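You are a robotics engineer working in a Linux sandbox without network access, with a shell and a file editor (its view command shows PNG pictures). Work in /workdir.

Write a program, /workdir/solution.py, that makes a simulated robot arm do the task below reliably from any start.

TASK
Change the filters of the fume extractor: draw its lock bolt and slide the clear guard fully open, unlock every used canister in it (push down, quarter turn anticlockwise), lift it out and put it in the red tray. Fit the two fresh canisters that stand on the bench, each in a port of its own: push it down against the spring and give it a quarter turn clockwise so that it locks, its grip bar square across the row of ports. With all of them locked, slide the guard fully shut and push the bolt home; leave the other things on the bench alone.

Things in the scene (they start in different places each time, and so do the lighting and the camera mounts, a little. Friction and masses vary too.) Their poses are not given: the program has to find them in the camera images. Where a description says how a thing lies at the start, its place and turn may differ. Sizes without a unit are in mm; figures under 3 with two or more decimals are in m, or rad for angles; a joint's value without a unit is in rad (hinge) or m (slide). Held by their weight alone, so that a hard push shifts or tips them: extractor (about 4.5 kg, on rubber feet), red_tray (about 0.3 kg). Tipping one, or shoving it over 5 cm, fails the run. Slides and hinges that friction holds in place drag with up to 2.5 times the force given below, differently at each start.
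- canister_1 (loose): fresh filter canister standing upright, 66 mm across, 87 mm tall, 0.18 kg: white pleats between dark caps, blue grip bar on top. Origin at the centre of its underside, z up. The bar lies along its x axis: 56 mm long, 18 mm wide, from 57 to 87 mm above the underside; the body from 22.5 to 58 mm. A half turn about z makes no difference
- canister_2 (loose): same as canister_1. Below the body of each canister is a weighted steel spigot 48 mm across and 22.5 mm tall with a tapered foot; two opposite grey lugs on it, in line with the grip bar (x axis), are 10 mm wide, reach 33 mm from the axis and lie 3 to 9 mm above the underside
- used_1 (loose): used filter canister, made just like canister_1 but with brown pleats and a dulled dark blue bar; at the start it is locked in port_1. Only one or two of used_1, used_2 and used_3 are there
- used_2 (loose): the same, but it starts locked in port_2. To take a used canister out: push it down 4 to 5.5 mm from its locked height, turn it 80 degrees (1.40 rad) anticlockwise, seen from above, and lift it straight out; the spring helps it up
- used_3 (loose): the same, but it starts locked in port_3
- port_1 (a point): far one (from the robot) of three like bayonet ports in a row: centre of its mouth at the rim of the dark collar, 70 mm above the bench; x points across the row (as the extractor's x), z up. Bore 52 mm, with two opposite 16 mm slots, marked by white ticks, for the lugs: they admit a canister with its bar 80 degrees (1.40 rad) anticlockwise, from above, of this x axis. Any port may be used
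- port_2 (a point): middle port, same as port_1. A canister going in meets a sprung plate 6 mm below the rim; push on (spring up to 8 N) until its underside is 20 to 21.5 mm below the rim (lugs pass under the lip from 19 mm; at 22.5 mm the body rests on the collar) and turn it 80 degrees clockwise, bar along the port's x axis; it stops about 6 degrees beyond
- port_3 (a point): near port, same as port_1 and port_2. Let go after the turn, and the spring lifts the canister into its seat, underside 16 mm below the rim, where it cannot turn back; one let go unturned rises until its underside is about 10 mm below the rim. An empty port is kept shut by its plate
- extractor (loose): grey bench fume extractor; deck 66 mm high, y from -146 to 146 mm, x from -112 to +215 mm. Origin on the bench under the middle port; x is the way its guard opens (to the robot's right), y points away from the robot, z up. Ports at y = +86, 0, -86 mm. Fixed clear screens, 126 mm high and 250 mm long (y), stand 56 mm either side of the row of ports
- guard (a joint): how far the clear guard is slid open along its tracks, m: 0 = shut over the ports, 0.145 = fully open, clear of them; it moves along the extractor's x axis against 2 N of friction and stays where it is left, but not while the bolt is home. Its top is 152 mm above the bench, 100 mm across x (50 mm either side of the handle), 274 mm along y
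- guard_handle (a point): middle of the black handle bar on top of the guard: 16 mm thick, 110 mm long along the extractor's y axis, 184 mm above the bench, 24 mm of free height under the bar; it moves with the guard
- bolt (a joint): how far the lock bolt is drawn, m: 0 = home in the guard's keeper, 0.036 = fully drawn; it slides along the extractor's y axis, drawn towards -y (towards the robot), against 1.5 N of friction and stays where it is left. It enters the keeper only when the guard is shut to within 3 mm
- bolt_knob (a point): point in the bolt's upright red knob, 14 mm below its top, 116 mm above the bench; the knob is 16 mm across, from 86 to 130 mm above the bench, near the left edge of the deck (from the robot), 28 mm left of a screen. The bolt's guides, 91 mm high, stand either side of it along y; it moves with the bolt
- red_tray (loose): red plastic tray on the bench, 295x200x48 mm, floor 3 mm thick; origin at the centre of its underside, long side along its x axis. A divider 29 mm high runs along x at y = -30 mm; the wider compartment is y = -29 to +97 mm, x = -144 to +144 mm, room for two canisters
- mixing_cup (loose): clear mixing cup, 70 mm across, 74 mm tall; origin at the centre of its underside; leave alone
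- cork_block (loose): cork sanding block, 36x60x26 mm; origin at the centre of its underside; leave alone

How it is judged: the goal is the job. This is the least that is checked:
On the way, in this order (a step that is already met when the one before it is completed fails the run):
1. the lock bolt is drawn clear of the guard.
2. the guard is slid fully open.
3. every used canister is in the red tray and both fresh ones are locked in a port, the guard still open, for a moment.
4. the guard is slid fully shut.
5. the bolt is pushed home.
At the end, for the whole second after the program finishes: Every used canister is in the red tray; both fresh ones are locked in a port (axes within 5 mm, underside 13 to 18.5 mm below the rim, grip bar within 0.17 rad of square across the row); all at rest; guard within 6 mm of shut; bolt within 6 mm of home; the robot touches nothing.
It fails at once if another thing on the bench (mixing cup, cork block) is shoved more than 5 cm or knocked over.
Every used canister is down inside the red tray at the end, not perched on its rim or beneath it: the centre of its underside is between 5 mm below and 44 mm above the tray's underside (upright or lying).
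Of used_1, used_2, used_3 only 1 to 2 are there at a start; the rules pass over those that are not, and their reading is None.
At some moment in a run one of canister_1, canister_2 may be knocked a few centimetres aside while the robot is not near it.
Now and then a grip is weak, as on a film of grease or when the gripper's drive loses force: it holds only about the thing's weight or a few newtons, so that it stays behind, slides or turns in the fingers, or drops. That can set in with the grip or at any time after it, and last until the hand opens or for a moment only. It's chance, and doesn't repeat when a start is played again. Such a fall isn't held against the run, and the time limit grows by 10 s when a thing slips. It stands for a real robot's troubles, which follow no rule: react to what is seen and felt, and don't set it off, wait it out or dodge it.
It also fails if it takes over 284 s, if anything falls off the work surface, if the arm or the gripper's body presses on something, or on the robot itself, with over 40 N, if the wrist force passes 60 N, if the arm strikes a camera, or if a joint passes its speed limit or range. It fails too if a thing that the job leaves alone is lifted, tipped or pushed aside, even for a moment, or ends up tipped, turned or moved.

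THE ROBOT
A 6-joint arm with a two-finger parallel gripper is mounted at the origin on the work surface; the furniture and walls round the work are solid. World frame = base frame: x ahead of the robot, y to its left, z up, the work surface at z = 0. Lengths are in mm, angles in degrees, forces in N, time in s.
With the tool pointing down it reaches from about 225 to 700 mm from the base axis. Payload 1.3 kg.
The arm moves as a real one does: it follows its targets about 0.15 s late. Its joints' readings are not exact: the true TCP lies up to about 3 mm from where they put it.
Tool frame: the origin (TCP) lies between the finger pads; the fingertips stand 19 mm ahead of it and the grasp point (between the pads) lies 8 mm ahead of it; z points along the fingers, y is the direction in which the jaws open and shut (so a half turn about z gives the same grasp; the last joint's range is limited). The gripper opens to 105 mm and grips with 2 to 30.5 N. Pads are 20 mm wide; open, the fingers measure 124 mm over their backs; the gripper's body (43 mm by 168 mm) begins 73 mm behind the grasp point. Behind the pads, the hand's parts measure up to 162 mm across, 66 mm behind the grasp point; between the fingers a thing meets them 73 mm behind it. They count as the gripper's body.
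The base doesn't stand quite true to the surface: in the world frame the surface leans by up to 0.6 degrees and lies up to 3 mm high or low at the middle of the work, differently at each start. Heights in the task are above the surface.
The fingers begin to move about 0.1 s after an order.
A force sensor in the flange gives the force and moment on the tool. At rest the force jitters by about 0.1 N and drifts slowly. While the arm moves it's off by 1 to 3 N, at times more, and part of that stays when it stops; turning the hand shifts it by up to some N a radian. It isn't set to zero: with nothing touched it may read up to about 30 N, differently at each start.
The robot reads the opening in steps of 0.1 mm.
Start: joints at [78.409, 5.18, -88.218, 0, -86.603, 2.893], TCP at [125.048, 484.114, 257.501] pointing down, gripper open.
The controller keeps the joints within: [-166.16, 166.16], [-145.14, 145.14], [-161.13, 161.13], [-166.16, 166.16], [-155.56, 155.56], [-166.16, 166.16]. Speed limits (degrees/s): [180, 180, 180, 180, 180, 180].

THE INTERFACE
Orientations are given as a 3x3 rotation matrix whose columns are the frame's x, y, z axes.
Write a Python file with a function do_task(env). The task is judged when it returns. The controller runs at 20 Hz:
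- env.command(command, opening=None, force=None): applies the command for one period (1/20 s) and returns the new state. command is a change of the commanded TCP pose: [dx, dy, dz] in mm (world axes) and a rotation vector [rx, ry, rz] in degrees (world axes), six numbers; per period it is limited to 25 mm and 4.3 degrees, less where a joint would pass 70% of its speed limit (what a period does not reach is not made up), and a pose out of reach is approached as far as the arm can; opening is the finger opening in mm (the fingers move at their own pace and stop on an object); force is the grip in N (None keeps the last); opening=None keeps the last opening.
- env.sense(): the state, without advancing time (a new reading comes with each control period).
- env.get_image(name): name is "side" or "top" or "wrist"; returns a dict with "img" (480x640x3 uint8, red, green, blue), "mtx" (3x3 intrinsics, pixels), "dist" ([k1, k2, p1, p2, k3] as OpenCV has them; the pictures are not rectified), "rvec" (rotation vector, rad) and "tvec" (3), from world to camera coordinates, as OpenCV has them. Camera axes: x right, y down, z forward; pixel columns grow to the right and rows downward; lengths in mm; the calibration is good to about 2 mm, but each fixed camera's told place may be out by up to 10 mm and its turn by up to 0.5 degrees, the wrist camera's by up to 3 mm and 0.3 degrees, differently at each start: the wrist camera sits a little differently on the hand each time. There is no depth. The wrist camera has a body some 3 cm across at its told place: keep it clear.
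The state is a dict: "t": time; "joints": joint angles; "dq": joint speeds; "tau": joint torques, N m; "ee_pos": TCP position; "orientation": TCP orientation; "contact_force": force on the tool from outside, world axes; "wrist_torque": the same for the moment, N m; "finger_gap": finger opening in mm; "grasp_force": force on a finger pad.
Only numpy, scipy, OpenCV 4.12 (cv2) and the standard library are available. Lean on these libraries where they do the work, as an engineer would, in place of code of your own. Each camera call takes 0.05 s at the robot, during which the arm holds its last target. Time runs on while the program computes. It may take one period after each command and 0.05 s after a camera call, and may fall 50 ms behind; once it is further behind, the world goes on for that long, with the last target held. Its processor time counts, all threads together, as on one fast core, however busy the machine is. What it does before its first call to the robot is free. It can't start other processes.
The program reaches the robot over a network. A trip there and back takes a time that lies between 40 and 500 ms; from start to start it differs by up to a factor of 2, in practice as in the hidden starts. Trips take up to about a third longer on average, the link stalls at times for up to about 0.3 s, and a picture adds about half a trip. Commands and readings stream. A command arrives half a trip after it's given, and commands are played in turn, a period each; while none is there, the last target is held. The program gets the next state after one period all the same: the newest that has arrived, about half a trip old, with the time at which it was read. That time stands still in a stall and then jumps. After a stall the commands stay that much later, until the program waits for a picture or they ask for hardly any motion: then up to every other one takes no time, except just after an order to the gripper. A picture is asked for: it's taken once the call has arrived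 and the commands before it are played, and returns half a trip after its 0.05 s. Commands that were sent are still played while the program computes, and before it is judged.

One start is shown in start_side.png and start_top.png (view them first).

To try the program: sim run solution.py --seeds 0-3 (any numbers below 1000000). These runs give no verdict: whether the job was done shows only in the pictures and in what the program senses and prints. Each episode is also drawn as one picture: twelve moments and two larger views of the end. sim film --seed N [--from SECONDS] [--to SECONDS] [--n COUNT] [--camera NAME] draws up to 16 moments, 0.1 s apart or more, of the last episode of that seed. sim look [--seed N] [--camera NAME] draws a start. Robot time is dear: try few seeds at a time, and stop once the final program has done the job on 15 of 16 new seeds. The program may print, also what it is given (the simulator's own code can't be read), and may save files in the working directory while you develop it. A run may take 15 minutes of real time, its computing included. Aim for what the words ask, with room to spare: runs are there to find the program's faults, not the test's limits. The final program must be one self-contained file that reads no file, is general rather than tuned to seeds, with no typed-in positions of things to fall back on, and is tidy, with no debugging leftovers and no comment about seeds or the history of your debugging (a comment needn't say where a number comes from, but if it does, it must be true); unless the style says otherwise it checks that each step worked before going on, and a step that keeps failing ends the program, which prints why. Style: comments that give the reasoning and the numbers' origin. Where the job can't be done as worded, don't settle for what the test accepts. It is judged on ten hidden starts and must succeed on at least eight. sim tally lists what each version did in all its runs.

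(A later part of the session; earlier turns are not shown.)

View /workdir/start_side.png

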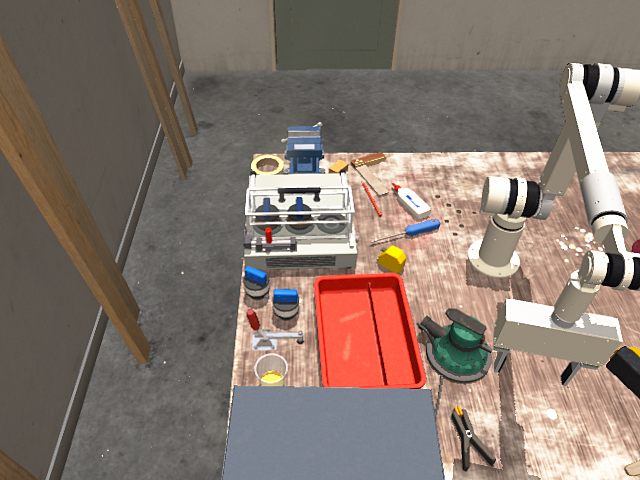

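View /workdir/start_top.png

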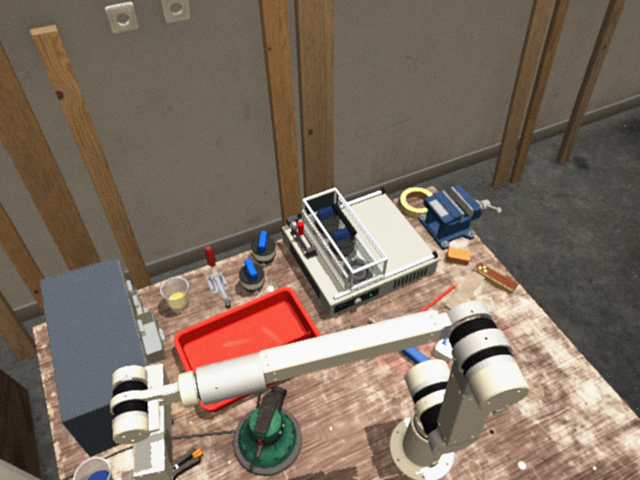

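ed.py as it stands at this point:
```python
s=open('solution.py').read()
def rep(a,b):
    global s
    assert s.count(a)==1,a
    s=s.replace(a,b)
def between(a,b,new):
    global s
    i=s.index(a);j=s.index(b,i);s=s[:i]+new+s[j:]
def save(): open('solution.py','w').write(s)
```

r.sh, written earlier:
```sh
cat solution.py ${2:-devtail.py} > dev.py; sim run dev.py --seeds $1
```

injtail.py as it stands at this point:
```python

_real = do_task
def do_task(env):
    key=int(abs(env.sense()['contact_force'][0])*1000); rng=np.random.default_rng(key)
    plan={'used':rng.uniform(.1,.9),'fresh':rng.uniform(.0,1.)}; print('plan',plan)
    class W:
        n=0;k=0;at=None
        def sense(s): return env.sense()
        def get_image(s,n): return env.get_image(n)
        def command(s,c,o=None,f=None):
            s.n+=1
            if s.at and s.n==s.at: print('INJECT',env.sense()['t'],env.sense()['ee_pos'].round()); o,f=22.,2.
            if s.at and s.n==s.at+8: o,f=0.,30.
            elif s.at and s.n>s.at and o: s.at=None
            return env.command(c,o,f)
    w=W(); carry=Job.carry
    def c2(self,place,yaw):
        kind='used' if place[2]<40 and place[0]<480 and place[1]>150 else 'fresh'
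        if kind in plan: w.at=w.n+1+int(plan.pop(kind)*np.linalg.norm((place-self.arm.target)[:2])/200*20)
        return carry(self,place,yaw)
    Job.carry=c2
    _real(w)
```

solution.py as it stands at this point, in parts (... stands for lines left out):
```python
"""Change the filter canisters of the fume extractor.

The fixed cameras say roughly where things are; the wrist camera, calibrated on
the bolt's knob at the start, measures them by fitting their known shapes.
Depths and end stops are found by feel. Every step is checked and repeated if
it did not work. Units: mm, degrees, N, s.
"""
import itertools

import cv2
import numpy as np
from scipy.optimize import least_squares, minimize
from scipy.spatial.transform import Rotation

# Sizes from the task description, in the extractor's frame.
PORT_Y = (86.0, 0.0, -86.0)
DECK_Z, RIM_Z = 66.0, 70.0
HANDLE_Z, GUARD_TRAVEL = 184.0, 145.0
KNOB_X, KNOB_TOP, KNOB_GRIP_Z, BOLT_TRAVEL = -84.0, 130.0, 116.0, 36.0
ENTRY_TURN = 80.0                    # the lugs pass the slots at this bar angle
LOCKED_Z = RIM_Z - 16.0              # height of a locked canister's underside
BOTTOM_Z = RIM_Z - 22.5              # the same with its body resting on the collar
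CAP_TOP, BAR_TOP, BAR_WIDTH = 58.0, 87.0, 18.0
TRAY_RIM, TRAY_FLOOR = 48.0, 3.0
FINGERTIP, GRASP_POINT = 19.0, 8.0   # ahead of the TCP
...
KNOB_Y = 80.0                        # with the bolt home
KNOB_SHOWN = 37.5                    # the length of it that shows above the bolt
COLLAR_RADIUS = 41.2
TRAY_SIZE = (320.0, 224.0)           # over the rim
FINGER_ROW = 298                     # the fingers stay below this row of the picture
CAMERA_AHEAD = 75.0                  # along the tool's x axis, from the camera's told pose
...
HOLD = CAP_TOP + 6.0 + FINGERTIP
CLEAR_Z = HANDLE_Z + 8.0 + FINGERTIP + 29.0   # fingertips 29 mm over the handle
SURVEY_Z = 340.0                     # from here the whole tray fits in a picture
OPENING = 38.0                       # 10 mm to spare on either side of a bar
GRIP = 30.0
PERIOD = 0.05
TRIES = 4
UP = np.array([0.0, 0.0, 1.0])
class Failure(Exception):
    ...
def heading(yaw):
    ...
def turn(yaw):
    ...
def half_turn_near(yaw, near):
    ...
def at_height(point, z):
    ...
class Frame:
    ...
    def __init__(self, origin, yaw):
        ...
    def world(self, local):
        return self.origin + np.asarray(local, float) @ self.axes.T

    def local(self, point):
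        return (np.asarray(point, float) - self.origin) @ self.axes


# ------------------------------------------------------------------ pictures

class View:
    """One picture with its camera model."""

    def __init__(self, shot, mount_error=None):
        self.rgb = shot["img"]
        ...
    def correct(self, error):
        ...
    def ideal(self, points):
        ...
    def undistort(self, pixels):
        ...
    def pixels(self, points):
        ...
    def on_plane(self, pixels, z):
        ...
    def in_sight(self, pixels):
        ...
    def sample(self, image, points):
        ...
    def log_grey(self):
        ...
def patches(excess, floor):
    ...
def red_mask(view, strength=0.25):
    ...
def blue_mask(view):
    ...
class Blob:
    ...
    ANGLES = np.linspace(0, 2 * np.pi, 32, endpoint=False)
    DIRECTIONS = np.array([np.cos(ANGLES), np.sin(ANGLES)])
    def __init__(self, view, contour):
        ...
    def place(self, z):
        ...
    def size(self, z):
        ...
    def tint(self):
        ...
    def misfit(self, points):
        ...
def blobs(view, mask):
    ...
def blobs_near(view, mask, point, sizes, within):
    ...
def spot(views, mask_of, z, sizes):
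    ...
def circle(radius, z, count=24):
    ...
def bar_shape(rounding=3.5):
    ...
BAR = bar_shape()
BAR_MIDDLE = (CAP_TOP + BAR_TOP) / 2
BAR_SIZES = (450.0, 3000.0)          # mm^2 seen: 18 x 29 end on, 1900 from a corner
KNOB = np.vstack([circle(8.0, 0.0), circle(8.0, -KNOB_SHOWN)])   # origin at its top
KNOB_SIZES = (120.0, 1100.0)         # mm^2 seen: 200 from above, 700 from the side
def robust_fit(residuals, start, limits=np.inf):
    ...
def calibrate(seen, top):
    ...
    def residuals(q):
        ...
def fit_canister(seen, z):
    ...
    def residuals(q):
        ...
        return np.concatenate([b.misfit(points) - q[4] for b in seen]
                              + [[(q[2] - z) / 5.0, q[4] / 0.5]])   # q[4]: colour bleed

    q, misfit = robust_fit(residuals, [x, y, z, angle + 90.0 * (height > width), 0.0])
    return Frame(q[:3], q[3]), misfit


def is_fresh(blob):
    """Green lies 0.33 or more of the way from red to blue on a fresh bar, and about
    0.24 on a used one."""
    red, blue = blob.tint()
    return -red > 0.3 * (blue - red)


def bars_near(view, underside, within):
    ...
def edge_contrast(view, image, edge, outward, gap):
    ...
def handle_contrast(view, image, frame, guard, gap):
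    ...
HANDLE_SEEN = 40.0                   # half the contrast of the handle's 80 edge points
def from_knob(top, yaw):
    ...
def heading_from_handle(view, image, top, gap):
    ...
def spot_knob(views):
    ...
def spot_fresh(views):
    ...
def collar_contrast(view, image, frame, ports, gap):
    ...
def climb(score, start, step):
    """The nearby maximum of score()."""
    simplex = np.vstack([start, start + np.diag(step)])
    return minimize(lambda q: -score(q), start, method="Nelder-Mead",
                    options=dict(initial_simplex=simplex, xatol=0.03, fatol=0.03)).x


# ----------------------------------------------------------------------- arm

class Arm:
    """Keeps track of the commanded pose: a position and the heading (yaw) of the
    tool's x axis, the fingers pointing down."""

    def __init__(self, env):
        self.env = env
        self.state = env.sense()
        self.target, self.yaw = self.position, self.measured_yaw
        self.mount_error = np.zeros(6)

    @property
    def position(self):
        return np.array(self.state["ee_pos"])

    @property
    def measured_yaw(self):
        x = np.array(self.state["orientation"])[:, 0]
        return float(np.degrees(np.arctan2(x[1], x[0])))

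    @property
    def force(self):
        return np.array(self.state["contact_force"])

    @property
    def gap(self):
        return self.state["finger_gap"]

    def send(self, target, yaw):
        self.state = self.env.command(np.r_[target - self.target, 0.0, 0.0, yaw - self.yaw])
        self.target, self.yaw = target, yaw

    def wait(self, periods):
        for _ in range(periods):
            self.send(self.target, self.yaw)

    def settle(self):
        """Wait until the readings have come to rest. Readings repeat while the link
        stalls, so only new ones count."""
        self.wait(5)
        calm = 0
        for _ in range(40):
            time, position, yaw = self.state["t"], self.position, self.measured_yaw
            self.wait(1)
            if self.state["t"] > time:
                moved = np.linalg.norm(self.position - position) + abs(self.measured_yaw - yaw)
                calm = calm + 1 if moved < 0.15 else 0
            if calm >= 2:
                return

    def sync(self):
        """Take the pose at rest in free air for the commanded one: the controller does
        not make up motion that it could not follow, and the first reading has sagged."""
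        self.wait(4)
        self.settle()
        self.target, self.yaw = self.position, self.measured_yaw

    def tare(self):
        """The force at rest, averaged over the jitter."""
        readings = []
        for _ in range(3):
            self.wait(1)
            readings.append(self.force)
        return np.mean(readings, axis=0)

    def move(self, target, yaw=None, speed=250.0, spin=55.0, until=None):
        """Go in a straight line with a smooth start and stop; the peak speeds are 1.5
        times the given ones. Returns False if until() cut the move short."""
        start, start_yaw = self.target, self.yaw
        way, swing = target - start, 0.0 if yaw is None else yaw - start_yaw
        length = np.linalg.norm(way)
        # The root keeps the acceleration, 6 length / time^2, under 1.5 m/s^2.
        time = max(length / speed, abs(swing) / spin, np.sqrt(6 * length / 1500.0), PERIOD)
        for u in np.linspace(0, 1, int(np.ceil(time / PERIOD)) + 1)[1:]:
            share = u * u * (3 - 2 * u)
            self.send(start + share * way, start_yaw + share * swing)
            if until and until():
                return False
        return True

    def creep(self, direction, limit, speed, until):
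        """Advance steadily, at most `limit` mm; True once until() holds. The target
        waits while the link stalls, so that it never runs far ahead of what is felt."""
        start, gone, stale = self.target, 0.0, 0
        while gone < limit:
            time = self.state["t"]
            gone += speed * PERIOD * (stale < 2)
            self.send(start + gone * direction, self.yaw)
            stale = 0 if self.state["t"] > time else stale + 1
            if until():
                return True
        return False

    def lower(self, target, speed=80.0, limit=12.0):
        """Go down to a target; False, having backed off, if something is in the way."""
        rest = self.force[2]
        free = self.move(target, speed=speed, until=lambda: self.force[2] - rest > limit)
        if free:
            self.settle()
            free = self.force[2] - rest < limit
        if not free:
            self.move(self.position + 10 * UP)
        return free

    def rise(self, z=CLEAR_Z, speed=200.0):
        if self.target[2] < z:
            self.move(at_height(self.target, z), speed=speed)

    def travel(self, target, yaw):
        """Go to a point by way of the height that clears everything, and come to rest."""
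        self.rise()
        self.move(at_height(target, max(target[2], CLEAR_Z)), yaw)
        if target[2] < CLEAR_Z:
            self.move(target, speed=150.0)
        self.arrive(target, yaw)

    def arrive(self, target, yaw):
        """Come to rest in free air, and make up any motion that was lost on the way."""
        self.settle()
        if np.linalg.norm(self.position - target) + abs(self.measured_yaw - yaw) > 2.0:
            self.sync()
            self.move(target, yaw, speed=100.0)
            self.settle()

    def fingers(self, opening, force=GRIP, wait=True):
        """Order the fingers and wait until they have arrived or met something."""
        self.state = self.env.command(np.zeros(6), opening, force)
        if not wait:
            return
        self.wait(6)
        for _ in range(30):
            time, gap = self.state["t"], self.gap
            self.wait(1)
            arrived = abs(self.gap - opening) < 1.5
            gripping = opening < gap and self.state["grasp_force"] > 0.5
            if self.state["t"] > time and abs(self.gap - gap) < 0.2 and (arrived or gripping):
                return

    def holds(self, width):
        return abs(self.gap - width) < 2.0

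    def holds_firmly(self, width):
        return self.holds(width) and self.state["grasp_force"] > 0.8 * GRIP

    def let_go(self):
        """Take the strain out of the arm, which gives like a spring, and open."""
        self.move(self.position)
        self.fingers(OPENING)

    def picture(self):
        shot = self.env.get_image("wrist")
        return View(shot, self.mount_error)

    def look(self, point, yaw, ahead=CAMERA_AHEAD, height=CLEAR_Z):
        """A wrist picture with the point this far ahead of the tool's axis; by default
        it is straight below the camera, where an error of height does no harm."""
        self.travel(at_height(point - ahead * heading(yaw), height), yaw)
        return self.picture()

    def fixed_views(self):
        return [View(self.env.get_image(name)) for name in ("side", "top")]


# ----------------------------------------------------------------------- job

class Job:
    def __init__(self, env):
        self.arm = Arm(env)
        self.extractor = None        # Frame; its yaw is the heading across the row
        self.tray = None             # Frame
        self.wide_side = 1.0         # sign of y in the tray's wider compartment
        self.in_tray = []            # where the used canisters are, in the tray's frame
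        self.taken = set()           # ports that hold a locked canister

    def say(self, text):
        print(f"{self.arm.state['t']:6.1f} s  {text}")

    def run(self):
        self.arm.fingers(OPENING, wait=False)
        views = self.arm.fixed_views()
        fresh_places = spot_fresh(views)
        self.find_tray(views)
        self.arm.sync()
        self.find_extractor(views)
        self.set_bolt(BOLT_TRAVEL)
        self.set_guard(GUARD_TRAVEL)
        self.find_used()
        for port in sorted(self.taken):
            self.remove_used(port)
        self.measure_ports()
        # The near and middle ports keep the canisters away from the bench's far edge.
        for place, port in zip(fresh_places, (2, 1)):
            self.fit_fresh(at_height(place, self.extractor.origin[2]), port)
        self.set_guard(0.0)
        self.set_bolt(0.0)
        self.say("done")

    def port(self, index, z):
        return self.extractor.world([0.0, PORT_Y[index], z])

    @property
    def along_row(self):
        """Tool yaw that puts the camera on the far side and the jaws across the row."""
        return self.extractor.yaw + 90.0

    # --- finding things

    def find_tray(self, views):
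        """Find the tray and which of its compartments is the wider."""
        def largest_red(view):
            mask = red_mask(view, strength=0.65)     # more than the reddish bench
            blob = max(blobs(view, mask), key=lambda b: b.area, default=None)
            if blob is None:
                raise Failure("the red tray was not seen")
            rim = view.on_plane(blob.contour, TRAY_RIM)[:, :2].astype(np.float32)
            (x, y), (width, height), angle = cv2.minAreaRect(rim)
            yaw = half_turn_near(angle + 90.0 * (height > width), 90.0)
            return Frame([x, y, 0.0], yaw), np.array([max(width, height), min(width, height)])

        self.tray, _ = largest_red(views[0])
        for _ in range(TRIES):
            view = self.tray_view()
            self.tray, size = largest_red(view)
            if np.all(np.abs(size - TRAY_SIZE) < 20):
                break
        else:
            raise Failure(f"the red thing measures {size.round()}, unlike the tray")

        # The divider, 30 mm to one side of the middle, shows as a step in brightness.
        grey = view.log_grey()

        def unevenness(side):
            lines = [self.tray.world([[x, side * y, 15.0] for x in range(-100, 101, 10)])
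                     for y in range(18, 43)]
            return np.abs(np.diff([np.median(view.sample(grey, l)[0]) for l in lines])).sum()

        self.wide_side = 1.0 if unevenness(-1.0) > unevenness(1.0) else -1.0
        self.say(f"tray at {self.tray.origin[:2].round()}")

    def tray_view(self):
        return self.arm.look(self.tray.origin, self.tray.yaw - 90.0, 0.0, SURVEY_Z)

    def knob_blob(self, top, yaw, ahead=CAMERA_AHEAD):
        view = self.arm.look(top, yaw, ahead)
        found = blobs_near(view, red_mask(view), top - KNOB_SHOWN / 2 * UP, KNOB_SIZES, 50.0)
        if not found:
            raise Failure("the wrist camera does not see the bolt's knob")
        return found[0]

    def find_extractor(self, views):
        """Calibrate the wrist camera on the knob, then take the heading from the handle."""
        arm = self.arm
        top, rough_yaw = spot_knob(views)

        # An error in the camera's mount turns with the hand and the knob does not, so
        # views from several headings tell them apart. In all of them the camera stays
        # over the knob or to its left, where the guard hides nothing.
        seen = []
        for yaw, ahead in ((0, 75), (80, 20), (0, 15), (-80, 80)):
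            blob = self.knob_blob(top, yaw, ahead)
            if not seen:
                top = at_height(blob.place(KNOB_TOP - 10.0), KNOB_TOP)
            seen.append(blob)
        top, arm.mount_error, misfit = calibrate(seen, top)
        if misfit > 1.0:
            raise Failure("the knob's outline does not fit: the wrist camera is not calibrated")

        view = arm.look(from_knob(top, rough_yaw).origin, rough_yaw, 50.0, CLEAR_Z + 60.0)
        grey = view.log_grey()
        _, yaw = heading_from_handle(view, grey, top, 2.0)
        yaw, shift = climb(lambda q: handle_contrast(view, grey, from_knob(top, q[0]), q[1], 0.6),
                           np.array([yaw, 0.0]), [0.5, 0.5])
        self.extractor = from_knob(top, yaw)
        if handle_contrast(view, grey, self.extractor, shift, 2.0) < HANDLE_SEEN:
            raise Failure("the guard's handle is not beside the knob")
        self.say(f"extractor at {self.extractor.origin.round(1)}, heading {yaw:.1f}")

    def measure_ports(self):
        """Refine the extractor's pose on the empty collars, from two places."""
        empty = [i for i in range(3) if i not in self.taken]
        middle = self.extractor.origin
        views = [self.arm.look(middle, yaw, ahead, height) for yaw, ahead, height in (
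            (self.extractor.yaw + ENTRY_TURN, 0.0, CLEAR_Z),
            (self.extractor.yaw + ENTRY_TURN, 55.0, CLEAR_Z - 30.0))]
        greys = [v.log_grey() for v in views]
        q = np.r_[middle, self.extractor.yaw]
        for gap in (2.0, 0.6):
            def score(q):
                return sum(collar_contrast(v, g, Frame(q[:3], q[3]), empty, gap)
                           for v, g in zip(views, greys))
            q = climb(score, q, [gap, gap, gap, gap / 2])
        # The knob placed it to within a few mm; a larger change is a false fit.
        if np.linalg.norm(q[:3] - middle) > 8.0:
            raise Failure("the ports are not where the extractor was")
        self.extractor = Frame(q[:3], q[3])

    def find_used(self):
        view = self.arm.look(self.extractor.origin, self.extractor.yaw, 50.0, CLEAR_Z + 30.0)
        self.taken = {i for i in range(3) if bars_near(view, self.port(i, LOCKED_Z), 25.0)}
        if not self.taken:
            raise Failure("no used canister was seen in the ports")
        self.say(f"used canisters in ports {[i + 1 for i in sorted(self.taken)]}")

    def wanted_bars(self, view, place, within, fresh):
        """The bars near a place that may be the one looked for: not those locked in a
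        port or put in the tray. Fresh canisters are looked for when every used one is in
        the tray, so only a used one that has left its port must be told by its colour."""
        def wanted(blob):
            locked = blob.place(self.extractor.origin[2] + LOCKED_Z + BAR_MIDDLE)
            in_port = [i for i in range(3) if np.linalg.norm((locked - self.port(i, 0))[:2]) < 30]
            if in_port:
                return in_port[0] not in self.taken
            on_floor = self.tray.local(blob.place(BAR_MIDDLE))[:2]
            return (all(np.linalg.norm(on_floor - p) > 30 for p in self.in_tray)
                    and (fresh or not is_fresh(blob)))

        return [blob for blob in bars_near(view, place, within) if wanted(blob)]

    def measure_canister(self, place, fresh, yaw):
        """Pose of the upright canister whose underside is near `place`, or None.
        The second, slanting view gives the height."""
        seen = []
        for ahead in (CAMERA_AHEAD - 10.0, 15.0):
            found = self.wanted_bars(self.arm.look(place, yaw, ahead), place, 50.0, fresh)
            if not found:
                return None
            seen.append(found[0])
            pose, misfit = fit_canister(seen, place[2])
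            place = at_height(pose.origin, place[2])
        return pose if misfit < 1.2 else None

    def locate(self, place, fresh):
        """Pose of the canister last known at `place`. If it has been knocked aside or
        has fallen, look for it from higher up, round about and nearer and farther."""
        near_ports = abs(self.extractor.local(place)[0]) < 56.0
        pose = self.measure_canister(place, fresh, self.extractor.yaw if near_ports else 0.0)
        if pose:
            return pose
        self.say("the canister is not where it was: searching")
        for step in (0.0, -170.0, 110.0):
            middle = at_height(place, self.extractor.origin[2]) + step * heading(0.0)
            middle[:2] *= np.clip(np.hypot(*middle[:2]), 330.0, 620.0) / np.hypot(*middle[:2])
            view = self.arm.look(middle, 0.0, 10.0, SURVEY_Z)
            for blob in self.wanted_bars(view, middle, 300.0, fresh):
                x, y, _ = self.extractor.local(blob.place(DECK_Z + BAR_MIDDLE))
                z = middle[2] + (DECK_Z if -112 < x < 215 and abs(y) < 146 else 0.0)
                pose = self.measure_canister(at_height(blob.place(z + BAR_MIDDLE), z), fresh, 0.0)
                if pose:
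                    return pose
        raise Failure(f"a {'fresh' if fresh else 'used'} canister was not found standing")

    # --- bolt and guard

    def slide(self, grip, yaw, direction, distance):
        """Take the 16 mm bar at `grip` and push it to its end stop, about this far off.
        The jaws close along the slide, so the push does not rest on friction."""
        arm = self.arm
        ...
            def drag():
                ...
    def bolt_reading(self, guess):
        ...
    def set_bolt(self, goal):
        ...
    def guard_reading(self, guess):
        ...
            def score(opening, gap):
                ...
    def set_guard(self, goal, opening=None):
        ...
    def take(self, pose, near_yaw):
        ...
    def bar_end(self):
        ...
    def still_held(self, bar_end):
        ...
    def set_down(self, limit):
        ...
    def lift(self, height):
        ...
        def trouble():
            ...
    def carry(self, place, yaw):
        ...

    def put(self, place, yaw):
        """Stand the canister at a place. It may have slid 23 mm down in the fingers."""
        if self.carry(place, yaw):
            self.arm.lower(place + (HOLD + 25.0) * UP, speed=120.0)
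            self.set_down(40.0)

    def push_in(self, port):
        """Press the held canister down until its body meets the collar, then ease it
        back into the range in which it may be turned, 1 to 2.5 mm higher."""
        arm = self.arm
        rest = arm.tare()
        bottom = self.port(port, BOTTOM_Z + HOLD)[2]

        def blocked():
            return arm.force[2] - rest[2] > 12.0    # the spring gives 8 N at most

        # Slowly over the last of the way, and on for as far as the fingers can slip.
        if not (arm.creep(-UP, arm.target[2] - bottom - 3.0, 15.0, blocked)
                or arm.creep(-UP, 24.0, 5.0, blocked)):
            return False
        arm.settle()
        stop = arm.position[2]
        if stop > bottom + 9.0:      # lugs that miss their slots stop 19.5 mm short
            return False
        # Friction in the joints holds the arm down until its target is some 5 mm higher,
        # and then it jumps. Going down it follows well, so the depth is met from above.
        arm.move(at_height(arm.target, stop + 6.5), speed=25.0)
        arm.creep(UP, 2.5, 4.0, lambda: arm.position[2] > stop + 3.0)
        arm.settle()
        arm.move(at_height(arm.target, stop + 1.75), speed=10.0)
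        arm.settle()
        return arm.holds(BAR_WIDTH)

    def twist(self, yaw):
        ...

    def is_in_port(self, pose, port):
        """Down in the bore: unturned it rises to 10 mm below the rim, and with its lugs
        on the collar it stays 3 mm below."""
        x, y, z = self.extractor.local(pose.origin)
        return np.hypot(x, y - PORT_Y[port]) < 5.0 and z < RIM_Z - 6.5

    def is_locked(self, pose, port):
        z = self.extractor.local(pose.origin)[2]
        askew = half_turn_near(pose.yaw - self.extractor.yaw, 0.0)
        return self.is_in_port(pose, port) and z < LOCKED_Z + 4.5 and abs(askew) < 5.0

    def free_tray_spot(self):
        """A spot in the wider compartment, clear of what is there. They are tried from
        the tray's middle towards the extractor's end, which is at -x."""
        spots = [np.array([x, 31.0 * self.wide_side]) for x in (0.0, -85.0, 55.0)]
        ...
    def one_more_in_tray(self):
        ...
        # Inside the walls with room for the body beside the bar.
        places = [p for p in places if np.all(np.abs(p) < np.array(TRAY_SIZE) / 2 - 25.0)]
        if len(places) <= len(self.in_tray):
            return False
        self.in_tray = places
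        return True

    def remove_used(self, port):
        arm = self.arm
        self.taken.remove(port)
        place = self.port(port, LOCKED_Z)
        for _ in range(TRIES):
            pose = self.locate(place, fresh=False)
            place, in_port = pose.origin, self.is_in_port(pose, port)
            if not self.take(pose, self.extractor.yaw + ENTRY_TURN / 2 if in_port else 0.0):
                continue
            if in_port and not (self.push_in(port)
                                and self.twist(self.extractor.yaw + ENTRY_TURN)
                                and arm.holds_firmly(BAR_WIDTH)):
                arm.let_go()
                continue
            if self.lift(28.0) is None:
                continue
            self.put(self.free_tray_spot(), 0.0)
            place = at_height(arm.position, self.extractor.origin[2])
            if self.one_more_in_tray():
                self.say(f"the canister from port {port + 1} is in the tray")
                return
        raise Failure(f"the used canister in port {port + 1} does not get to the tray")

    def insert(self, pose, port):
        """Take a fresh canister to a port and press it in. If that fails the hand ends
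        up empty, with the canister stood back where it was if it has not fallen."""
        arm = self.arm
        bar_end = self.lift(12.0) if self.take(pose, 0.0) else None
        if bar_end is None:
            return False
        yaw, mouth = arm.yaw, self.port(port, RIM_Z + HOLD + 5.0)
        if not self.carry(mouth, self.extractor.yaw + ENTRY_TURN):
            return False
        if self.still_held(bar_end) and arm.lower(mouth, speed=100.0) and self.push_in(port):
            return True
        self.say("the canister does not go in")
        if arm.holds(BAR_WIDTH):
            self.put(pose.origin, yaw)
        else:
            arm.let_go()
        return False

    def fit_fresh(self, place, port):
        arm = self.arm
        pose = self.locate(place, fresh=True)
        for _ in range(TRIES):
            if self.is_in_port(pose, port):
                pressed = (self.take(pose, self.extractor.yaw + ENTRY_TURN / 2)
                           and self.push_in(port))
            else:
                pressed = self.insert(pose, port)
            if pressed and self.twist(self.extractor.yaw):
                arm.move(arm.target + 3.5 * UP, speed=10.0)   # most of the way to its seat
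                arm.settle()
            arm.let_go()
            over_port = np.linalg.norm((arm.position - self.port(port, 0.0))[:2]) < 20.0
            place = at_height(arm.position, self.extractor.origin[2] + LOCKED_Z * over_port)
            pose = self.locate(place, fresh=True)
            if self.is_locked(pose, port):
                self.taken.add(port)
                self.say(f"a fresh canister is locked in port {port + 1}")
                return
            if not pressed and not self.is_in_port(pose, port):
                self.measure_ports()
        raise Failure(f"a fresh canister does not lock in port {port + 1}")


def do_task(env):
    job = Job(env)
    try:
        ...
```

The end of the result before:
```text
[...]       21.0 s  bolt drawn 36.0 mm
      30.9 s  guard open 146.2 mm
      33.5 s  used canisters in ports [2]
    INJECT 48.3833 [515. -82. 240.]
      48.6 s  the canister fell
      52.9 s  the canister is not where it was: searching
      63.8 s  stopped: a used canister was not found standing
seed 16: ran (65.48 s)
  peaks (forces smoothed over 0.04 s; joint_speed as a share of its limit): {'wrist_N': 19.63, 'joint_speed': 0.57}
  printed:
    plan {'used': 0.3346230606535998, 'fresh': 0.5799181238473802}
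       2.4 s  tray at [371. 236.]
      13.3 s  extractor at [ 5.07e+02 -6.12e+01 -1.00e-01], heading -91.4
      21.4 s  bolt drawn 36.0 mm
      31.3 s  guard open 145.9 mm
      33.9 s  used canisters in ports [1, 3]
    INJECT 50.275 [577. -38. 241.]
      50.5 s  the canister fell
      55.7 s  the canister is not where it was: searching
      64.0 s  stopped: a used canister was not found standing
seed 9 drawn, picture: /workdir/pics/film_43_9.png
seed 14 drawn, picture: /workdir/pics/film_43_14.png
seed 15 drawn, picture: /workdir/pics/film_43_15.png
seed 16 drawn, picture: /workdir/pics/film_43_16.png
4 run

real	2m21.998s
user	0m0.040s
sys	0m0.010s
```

```bash
cd /workdir; python3 - <<'E'
import cv2,numpy as np
cv2.imwrite('d/v.png',np.vstack([cv2.imread(f'pics/film_43_{s}.png')[675:] for s in (9,14,15,16)]))
E
```

View /workdir/d/v.png

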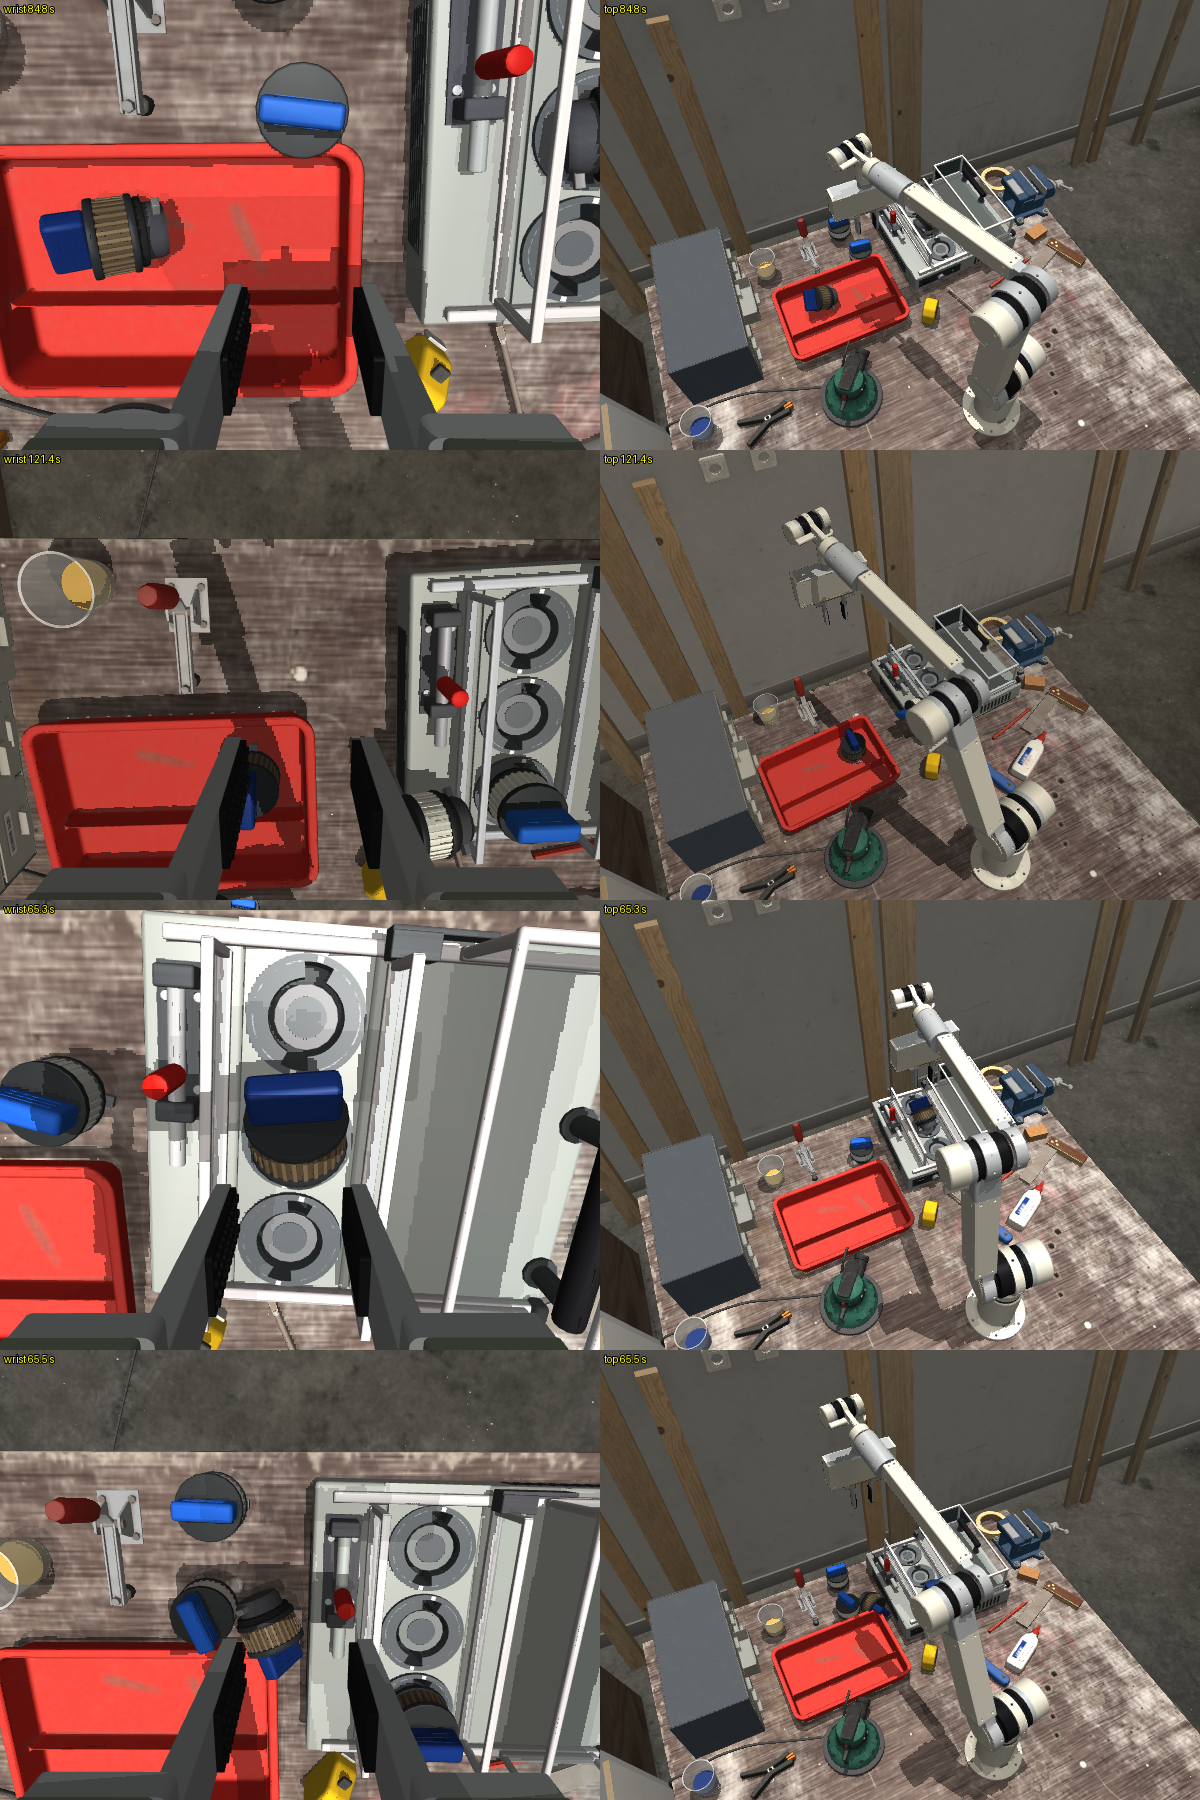

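```bash
cd /workdir; python3 - <<'E'
from ed import *
rep("def is_fresh(",'''def fit_fallen(seen, near):
    """A grip on the bar of a canister that leans or lies, from the bar's blobs; None if
    they are not those of a bar. `near` is roughly the bar's middle."""
    shape = BAR - BAR_MIDDLE * UP

    def residuals(q):
        points = q[:3] + shape @ cv2.Rodrigues(q[3:])[0].T
        return np.concatenate([b.misfit(points) for b in seen])

    starts = [Rotation.from_euler("ZYZ", angles, degrees=True).as_rotvec()
              for angles in itertools.product(range(0, 360, 60), (35, 85), (0, 60, 120))]
    fits = [robust_fit(residuals, np.r_[near, start]) for start in starts]
    q, misfit = min(fits, key=lambda fit: np.abs(residuals(fit[0])).mean())
    if misfit > 1.5:
        return None
    axes = cv2.Rodrigues(q[3:])[0]
    # Leaning a little, the bar is taken by its broad faces as usual. Lying, it is taken
    # across the canister's axis and rolls flat against the pads.
    jaws = axes[:, 1] if abs(axes[2, 2]) > 0.7 else np.cross(UP, axes[:, 2])
    yaw = np.degrees(np.arctan2(jaws[1], jaws[0])) + 90.0
    width = np.ptp(shape @ axes.T @ heading(yaw + 90.0))
    return Fallen(q[:3], yaw, width)


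def is_fresh(''')
rep("# ------------------------------------------------------------------ pictures",'''# A fallen canister: the middle of its bar, the tool yaw to take it and its width then.
Fallen = collections.namedtuple("Fallen", "middle yaw width")


# ------------------------------------------------------------------ pictures''')
rep("import itertools\n","import collections\nimport itertools\n")
save()
E
cat > t6.py <<'E'
from solution import *
import pickle,glob,time
np.set_printoptions(precision=1,suppress=True)
T=[]
for f in sorted(glob.glob('d/drop*')):
    o=pickle.load(open(f,'rb'));V=[]
    for d,p in o:
        v=View.__new__(View);v.__dict__=d;V.append(v)
    for a,b in zip(V[::2],V[1::2]):
        for x in bars_near(b,at_height(b.centre,0),300):
            pl=at_height(x.place(72),0);y=bars_near(a,pl,40)
            if not y: continue
            seen=[y[0],x];pose,m=fit_canister(seen,0.)
            if m>.6:
                t=time.time();r=fit_fallen(seen,pose.origin+72.5*UP);print(len(T),round(m,2),pose.origin,r,round(time.time()-t,2))
                im=b.rgb[...,::-1].copy()
                if r:
                    u=b.pixels(np.array([r.middle+s*r.width/2*heading(r.yaw+90) for s in(-1,1)])).astype(int);cv2.line(im,u[0],u[1],(0,255,255),2)
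                T.append(cv2.resize(cv2.getRectSubPix(im,(160,160),tuple(x.middle)),None,fx=2,fy=2))
cv2.imwrite('d/v.png',np.hstack(T))
E
python3 t6.py
```

View /workdir/d/v.png

```text
0 3.08 [415.7  70.8 -31. ] Fallen(middle=array([415.5,  71.6,  52.2]), yaw=np.float64(85.74016994068506), width=np.float64(53.22011411444038)) 0.51
1 0.63 [415.1  71.6 -19. ] Fallen(middle=array([414.5,  71.9,  51.4]), yaw=np.float64(83.89180964661465), width=np.float64(53.34512829114567)) 0.52
2 1.12 [519.   52.8 -24.7] Fallen(middle=array([517.6,  52.9,  46.7]), yaw=np.float64(1.1795983105178038), width=np.float64(56.193137771171514)) 0.46
3 1.62 [363.2 165.2 -25.6] Fallen(middle=array([363.2, 164.3,  51.4]), yaw=np.float64(-21.64879722611981), width=np.float64(51.485311383423394)) 0.57
```

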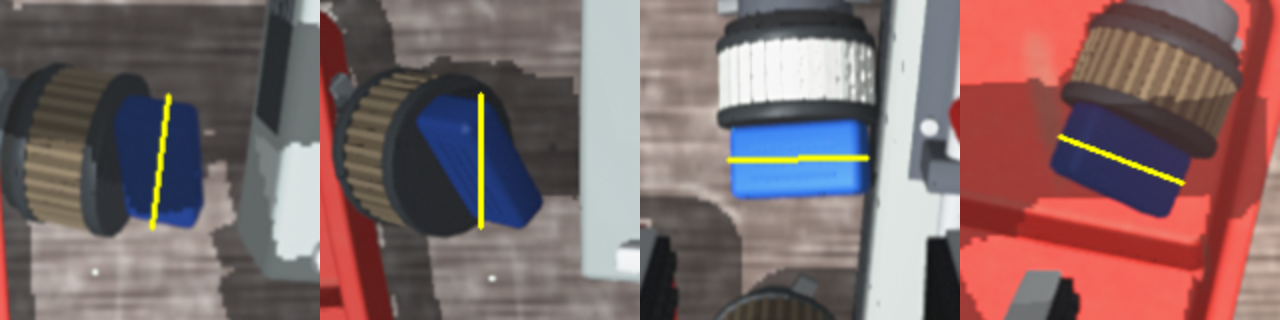

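```bash
cd /workdir; python3 - <<'E'
from ed import *
between("    def measure_canister(","    # --- bolt and guard",'''    def floor_under(self, point):
        """The lowest that a canister can stand here: in a port, on the deck or the bench."""
        x, y, _ = self.extractor.local(point)
        in_port = any(np.hypot(x, y - port_y) < 6.0 for port_y in PORT_Y)
        on_deck = -112 < x < 215 and abs(y) < 146
        return self.extractor.origin[2] + (BOTTOM_Z if in_port else DECK_Z if on_deck else 0.0)

    def measure_canister(self, place, fresh, yaw):
        """The canister whose underside is near `place`: a Frame if it is upright, else a
        Fallen, or None if there is none. The second, slanting view gives the height."""
        seen = []
        for ahead in (CAMERA_AHEAD - 10.0, 15.0):
            found = self.wanted_bars(self.arm.look(place, yaw, ahead), place, 50.0, fresh)
            if not found:
                return None
            seen.append(found[0])
            pose, misfit = fit_canister(seen, place[2])
            place = at_height(pose.origin, place[2])
        # A lying bar can pass for an upright one, but of a canister sunk in the floor.
        if misfit < 0.9 and pose.origin[2] > self.floor_under(place) - 8.0:
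            return pose
        view = self.arm.look(place + 45.0 * heading(yaw + 90.0), yaw, 40.0)
        seen += self.wanted_bars(view, pose.origin, 30.0, fresh)[:1]
        return fit_fallen(seen, pose.origin + BAR_MIDDLE * UP)

    def locate(self, place, fresh):
        """Measure the canister last known at `place`. If it has been knocked aside or has
        fallen, look for it from higher up: over that place, nearer and farther."""
        between_screens = abs(self.extractor.local(place)[0]) < 56.0
        pose = self.measure_canister(place, fresh, self.extractor.yaw if between_screens else 0.0)
        if pose:
            return pose
        self.say("the canister is not where it was: searching")
        for step in (0.0, -170.0, 110.0):
            middle = at_height(place, self.extractor.origin[2]) + step * heading(0.0)
            radius = np.hypot(*middle[:2])
            middle[:2] *= np.clip(radius, 330.0, 620.0) / radius      # well within reach
            view = self.arm.look(middle, 0.0, 10.0, SURVEY_Z)
            for blob in self.wanted_bars(view, middle, 300.0, fresh):
                z = self.floor_under(blob.place(DECK_Z + BAR_MIDDLE))
                pose = self.measure_canister(at_height(blob.place(z + BAR_MIDDLE), z), fresh, 0.0)
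                if pose:
                    return pose
        raise Failure(f"a {'fresh' if fresh else 'used'} canister is nowhere to be seen")

''')
rep('''    def push_in(self, port):''','''    def rescue(self, fallen, place):
        """Pinch a fallen canister by its bar and hold it just over a free place. Under the
        lightest grip its weighted foot swings down, and it can be stood there."""
        arm = self.arm
        self.say("the canister has tipped over: picking it up")
        tcp = fallen.middle + (GRASP_POINT + 2.0) * UP
        arm.fingers(fallen.width + 16.0, wait=False)
        arm.travel(tcp + 50 * UP, half_turn_near(fallen.yaw, 0.0))
        if arm.lower(tcp, speed=40.0):
            arm.fingers(0.0)
            arm.rise(speed=80.0)
            if arm.gap > BAR_WIDTH - 2.0:
                arm.travel(place + (HOLD + 8.0) * UP, arm.yaw)
                arm.fingers(0.0, force=2.0)
                arm.wait(40)
                print('hang', arm.gap, arm.state['grasp_force']); arm.picture()
                rest = arm.tare()
                arm.creep(-UP, 14.0, 8.0, lambda: arm.force[2] - rest[2] > 3.0)
            arm.fingers(arm.gap + 30.0)
        arm.rise()
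        arm.fingers(OPENING)

    def push_in(self, port):''')
between("    def remove_used(","    def insert(",'''    def extract(self, pose, port):
        """Take a standing used canister, unlock it if it is in its port, and put it in
        the tray. If a step fails the hand lets go."""
        arm, in_port = self.arm, self.is_in_port(pose, port)
        if not self.take(pose, self.extractor.yaw + ENTRY_TURN / 2 if in_port else 0.0):
            return
        if in_port and not (self.push_in(port) and self.twist(self.extractor.yaw + ENTRY_TURN)
                            and arm.holds_firmly(BAR_WIDTH)):
            self.say("the grip gave way in the port")
            arm.let_go()
        elif self.lift(28.0) is not None:        # the spigot is 22.5 mm long
            self.put(self.free_tray_spot(), 0.0)

    def below_hand(self):
        """Where the canister that the hand last had to do with is likely to stand."""
        return at_height(self.arm.position, self.floor_under(self.arm.position))

    def remove_used(self, port):
        self.taken.remove(port)
        place = self.port(port, LOCKED_Z)
        for _ in range(TRIES):
            pose = self.locate(place, fresh=False)
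            if isinstance(pose, Fallen):
                self.rescue(pose, self.free_tray_spot())
            else:
                self.extract(pose, port)
            place = self.below_hand()
            still_in_port = np.linalg.norm((place - self.port(port, 0.0))[:2]) < 6.0
            if not still_in_port and self.one_more_in_tray():
                self.say(f"the canister from port {port + 1} is in the tray")
                return
        raise Failure(f"the used canister from port {port + 1} does not get to the tray")

''')
between("    def insert(","def do_task",'''    def insert(self, pose, port):
        """Take a standing fresh canister to a port and press it in. If that fails, it is
        stood back where it was, unless it has fallen."""
        arm = self.arm
        if self.is_in_port(pose, port):
            return self.take(pose, self.extractor.yaw + ENTRY_TURN / 2) and self.push_in(port)
        bar_end = self.lift(12.0) if self.take(pose, 0.0) else None
        yaw, mouth = arm.yaw, self.port(port, RIM_Z + HOLD + 5.0)
        if bar_end is None or not self.carry(mouth, self.extractor.yaw + ENTRY_TURN):
            return False
        if self.still_held(bar_end) and arm.lower(mouth, speed=100.0) and self.push_in(port):
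            return True
        self.say("the canister has shifted in the fingers or does not go in")
        if arm.holds(BAR_WIDTH):
            self.put(pose.origin, yaw)
        return False

    def fit_fresh(self, place, port):
        """Lock the fresh canister seen near `place` in a port."""
        arm = self.arm
        pose = self.locate(place, fresh=True)
        for attempt in range(TRIES):
            if isinstance(pose, Fallen):
                self.rescue(pose, place)
            else:
                if self.floor_under(pose.origin) == self.extractor.origin[2]:
                    place = pose.origin          # free bench once this one is picked up
                    if attempt:
                        self.measure_ports()     # in case the extractor was nudged
                if self.insert(pose, port) and self.twist(self.extractor.yaw):
                    arm.move(arm.target + 3.5 * UP, speed=10.0)   # most of the way to its seat
                    arm.settle()
                arm.let_go()
            pose = self.locate(self.below_hand(), fresh=True)
            if self.is_locked(pose, port):
                self.taken.add(port)
                self.say(f"a fresh canister is locked in port {port + 1}")
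                return
        raise Failure(f"a fresh canister does not lock in port {port + 1}")


''')
rep('''    def is_locked(self, pose, port):
''','''    def is_locked(self, pose, port):
        if isinstance(pose, Fallen):
            return False
''')
save()
E
python3 - <<'E'
s=open('/workdir/injtail.py').read()
s=s.replace("kind='used' if place[2]<40 and place[0]<480 and place[1]>150 else 'fresh'","kind='used' if place[2]<40 else 'fresh'")
s=s.replace("    _real(w)\n","    _real(w)\n")
open('/workdir/injtail.py','w').write(s)
E
time sh r.sh 14,15,16 injtail.py
```

```text
seed 14: ran (134.62 s, 0.38 s of it while the program computed)
  peaks (forces smoothed over 0.04 s; joint_speed as a share of its limit): {'wrist_N': 18.54, 'joint_speed': 0.58}
  printed:
    plan {'used': 0.6719778936123753, 'fresh': 0.6815354617693842}
       2.3 s  tray at [385. 268.]
      12.8 s  extractor at [510.4 -86.4  -3.9], heading -86.5
      20.8 s  bolt drawn 36.0 mm
      30.4 s  guard open 145.5 mm
      32.9 s  used canisters in ports [3]
    INJECT 48.6833 [419. 106. 242.]
      48.9 s  the canister fell
      50.5 s  the canister from port 3 is in the tray
    INJECT 65.1333 [510.  27. 242.]
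      65.3 s  the canister fell
      68.2 s  the canister is not where it was: searching
      74.8 s  the canister has tipped over: picking it up
    hang 18.816 5.711829092269909
      95.4 s  the canister is not where it was: searching
     126.1 s  a fresh canister is locked in port 3
     128.4 s  the canister is not where it was: searching
     133.1 s  stopped: a fresh canister is nowhere to be seen
seed 15: ran (155.59 s, 0.89 s of it while the program computed)
  peaks (forces smoothed over 0.04 s; joint_speed as a share of its limit): {'wrist_N': 18.87, 'joint_speed': 0.57}
  printed:
    plan {'used': 0.15786259416610654, 'fresh': 0.9502668486360546}
       2.3 s  tray at [375. 231.]
      13.1 s  extractor at [515.6 -82.3  -3.5], heading -94.0
      21.0 s  bolt drawn 36.0 mm
      30.9 s  guard open 146.2 mm
      33.5 s  used canisters in ports [2]
    INJECT 48.3833 [515. -82. 240.]
      48.6 s  the canister fell
      52.9 s  the canister is not where it was: searching
      58.2 s  the canister has tipped over: picking it up
    hang 56.007 2.000145949423313
      73.4 s  the canister from port 2 is in the tray
    INJECT 88.2833 [486.  19. 242.]
      88.5 s  the canister fell
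      91.9 s  the canister is not where it was: searching
      98.4 s  the canister has tipped over: picking it up
    hang 18.081 1.9997440092265606
     115.1 s  the canister is not where it was: searching
     146.7 s  a fresh canister is locked in port 3
     149.1 s  the canister is not where it was: searching
     154.1 s  stopped: a fresh canister is nowhere to be seen
seed 16: stopped at 60.23 s: the force at the wrist passed 60 N (60.23 s, 0.37 s of it while the program computed)
  peaks (forces smoothed over 0.04 s; joint_speed as a share of its limit): {'wrist_N': 60.21, 'joint_speed': 0.57}
  printed:
    plan {'used': 0.3346230606535998, 'fresh': 0.5799181238473802}
       2.4 s  tray at [371. 236.]
      13.3 s  extractor at [ 5.07e+02 -6.12e+01 -1.00e-01], heading -91.4
      21.4 s  bolt drawn 36.0 mm
      31.3 s  guard open 145.9 mm
      33.9 s  used canisters in ports [1, 3]
    INJECT 50.275 [577. -38. 241.]
      50.5 s  the canister fell
      56.8 s  the canister has tipped over: picking it up
seed 14 drawn, picture: /workdir/pics/film_46_14.png
seed 15 drawn, picture: /workdir/pics/film_46_15.png
seed 16 drawn, picture: /workdir/pics/film_46_16.png
3 run

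real	2m55.311s
user	0m0.051s
sys	0m0.007s
```

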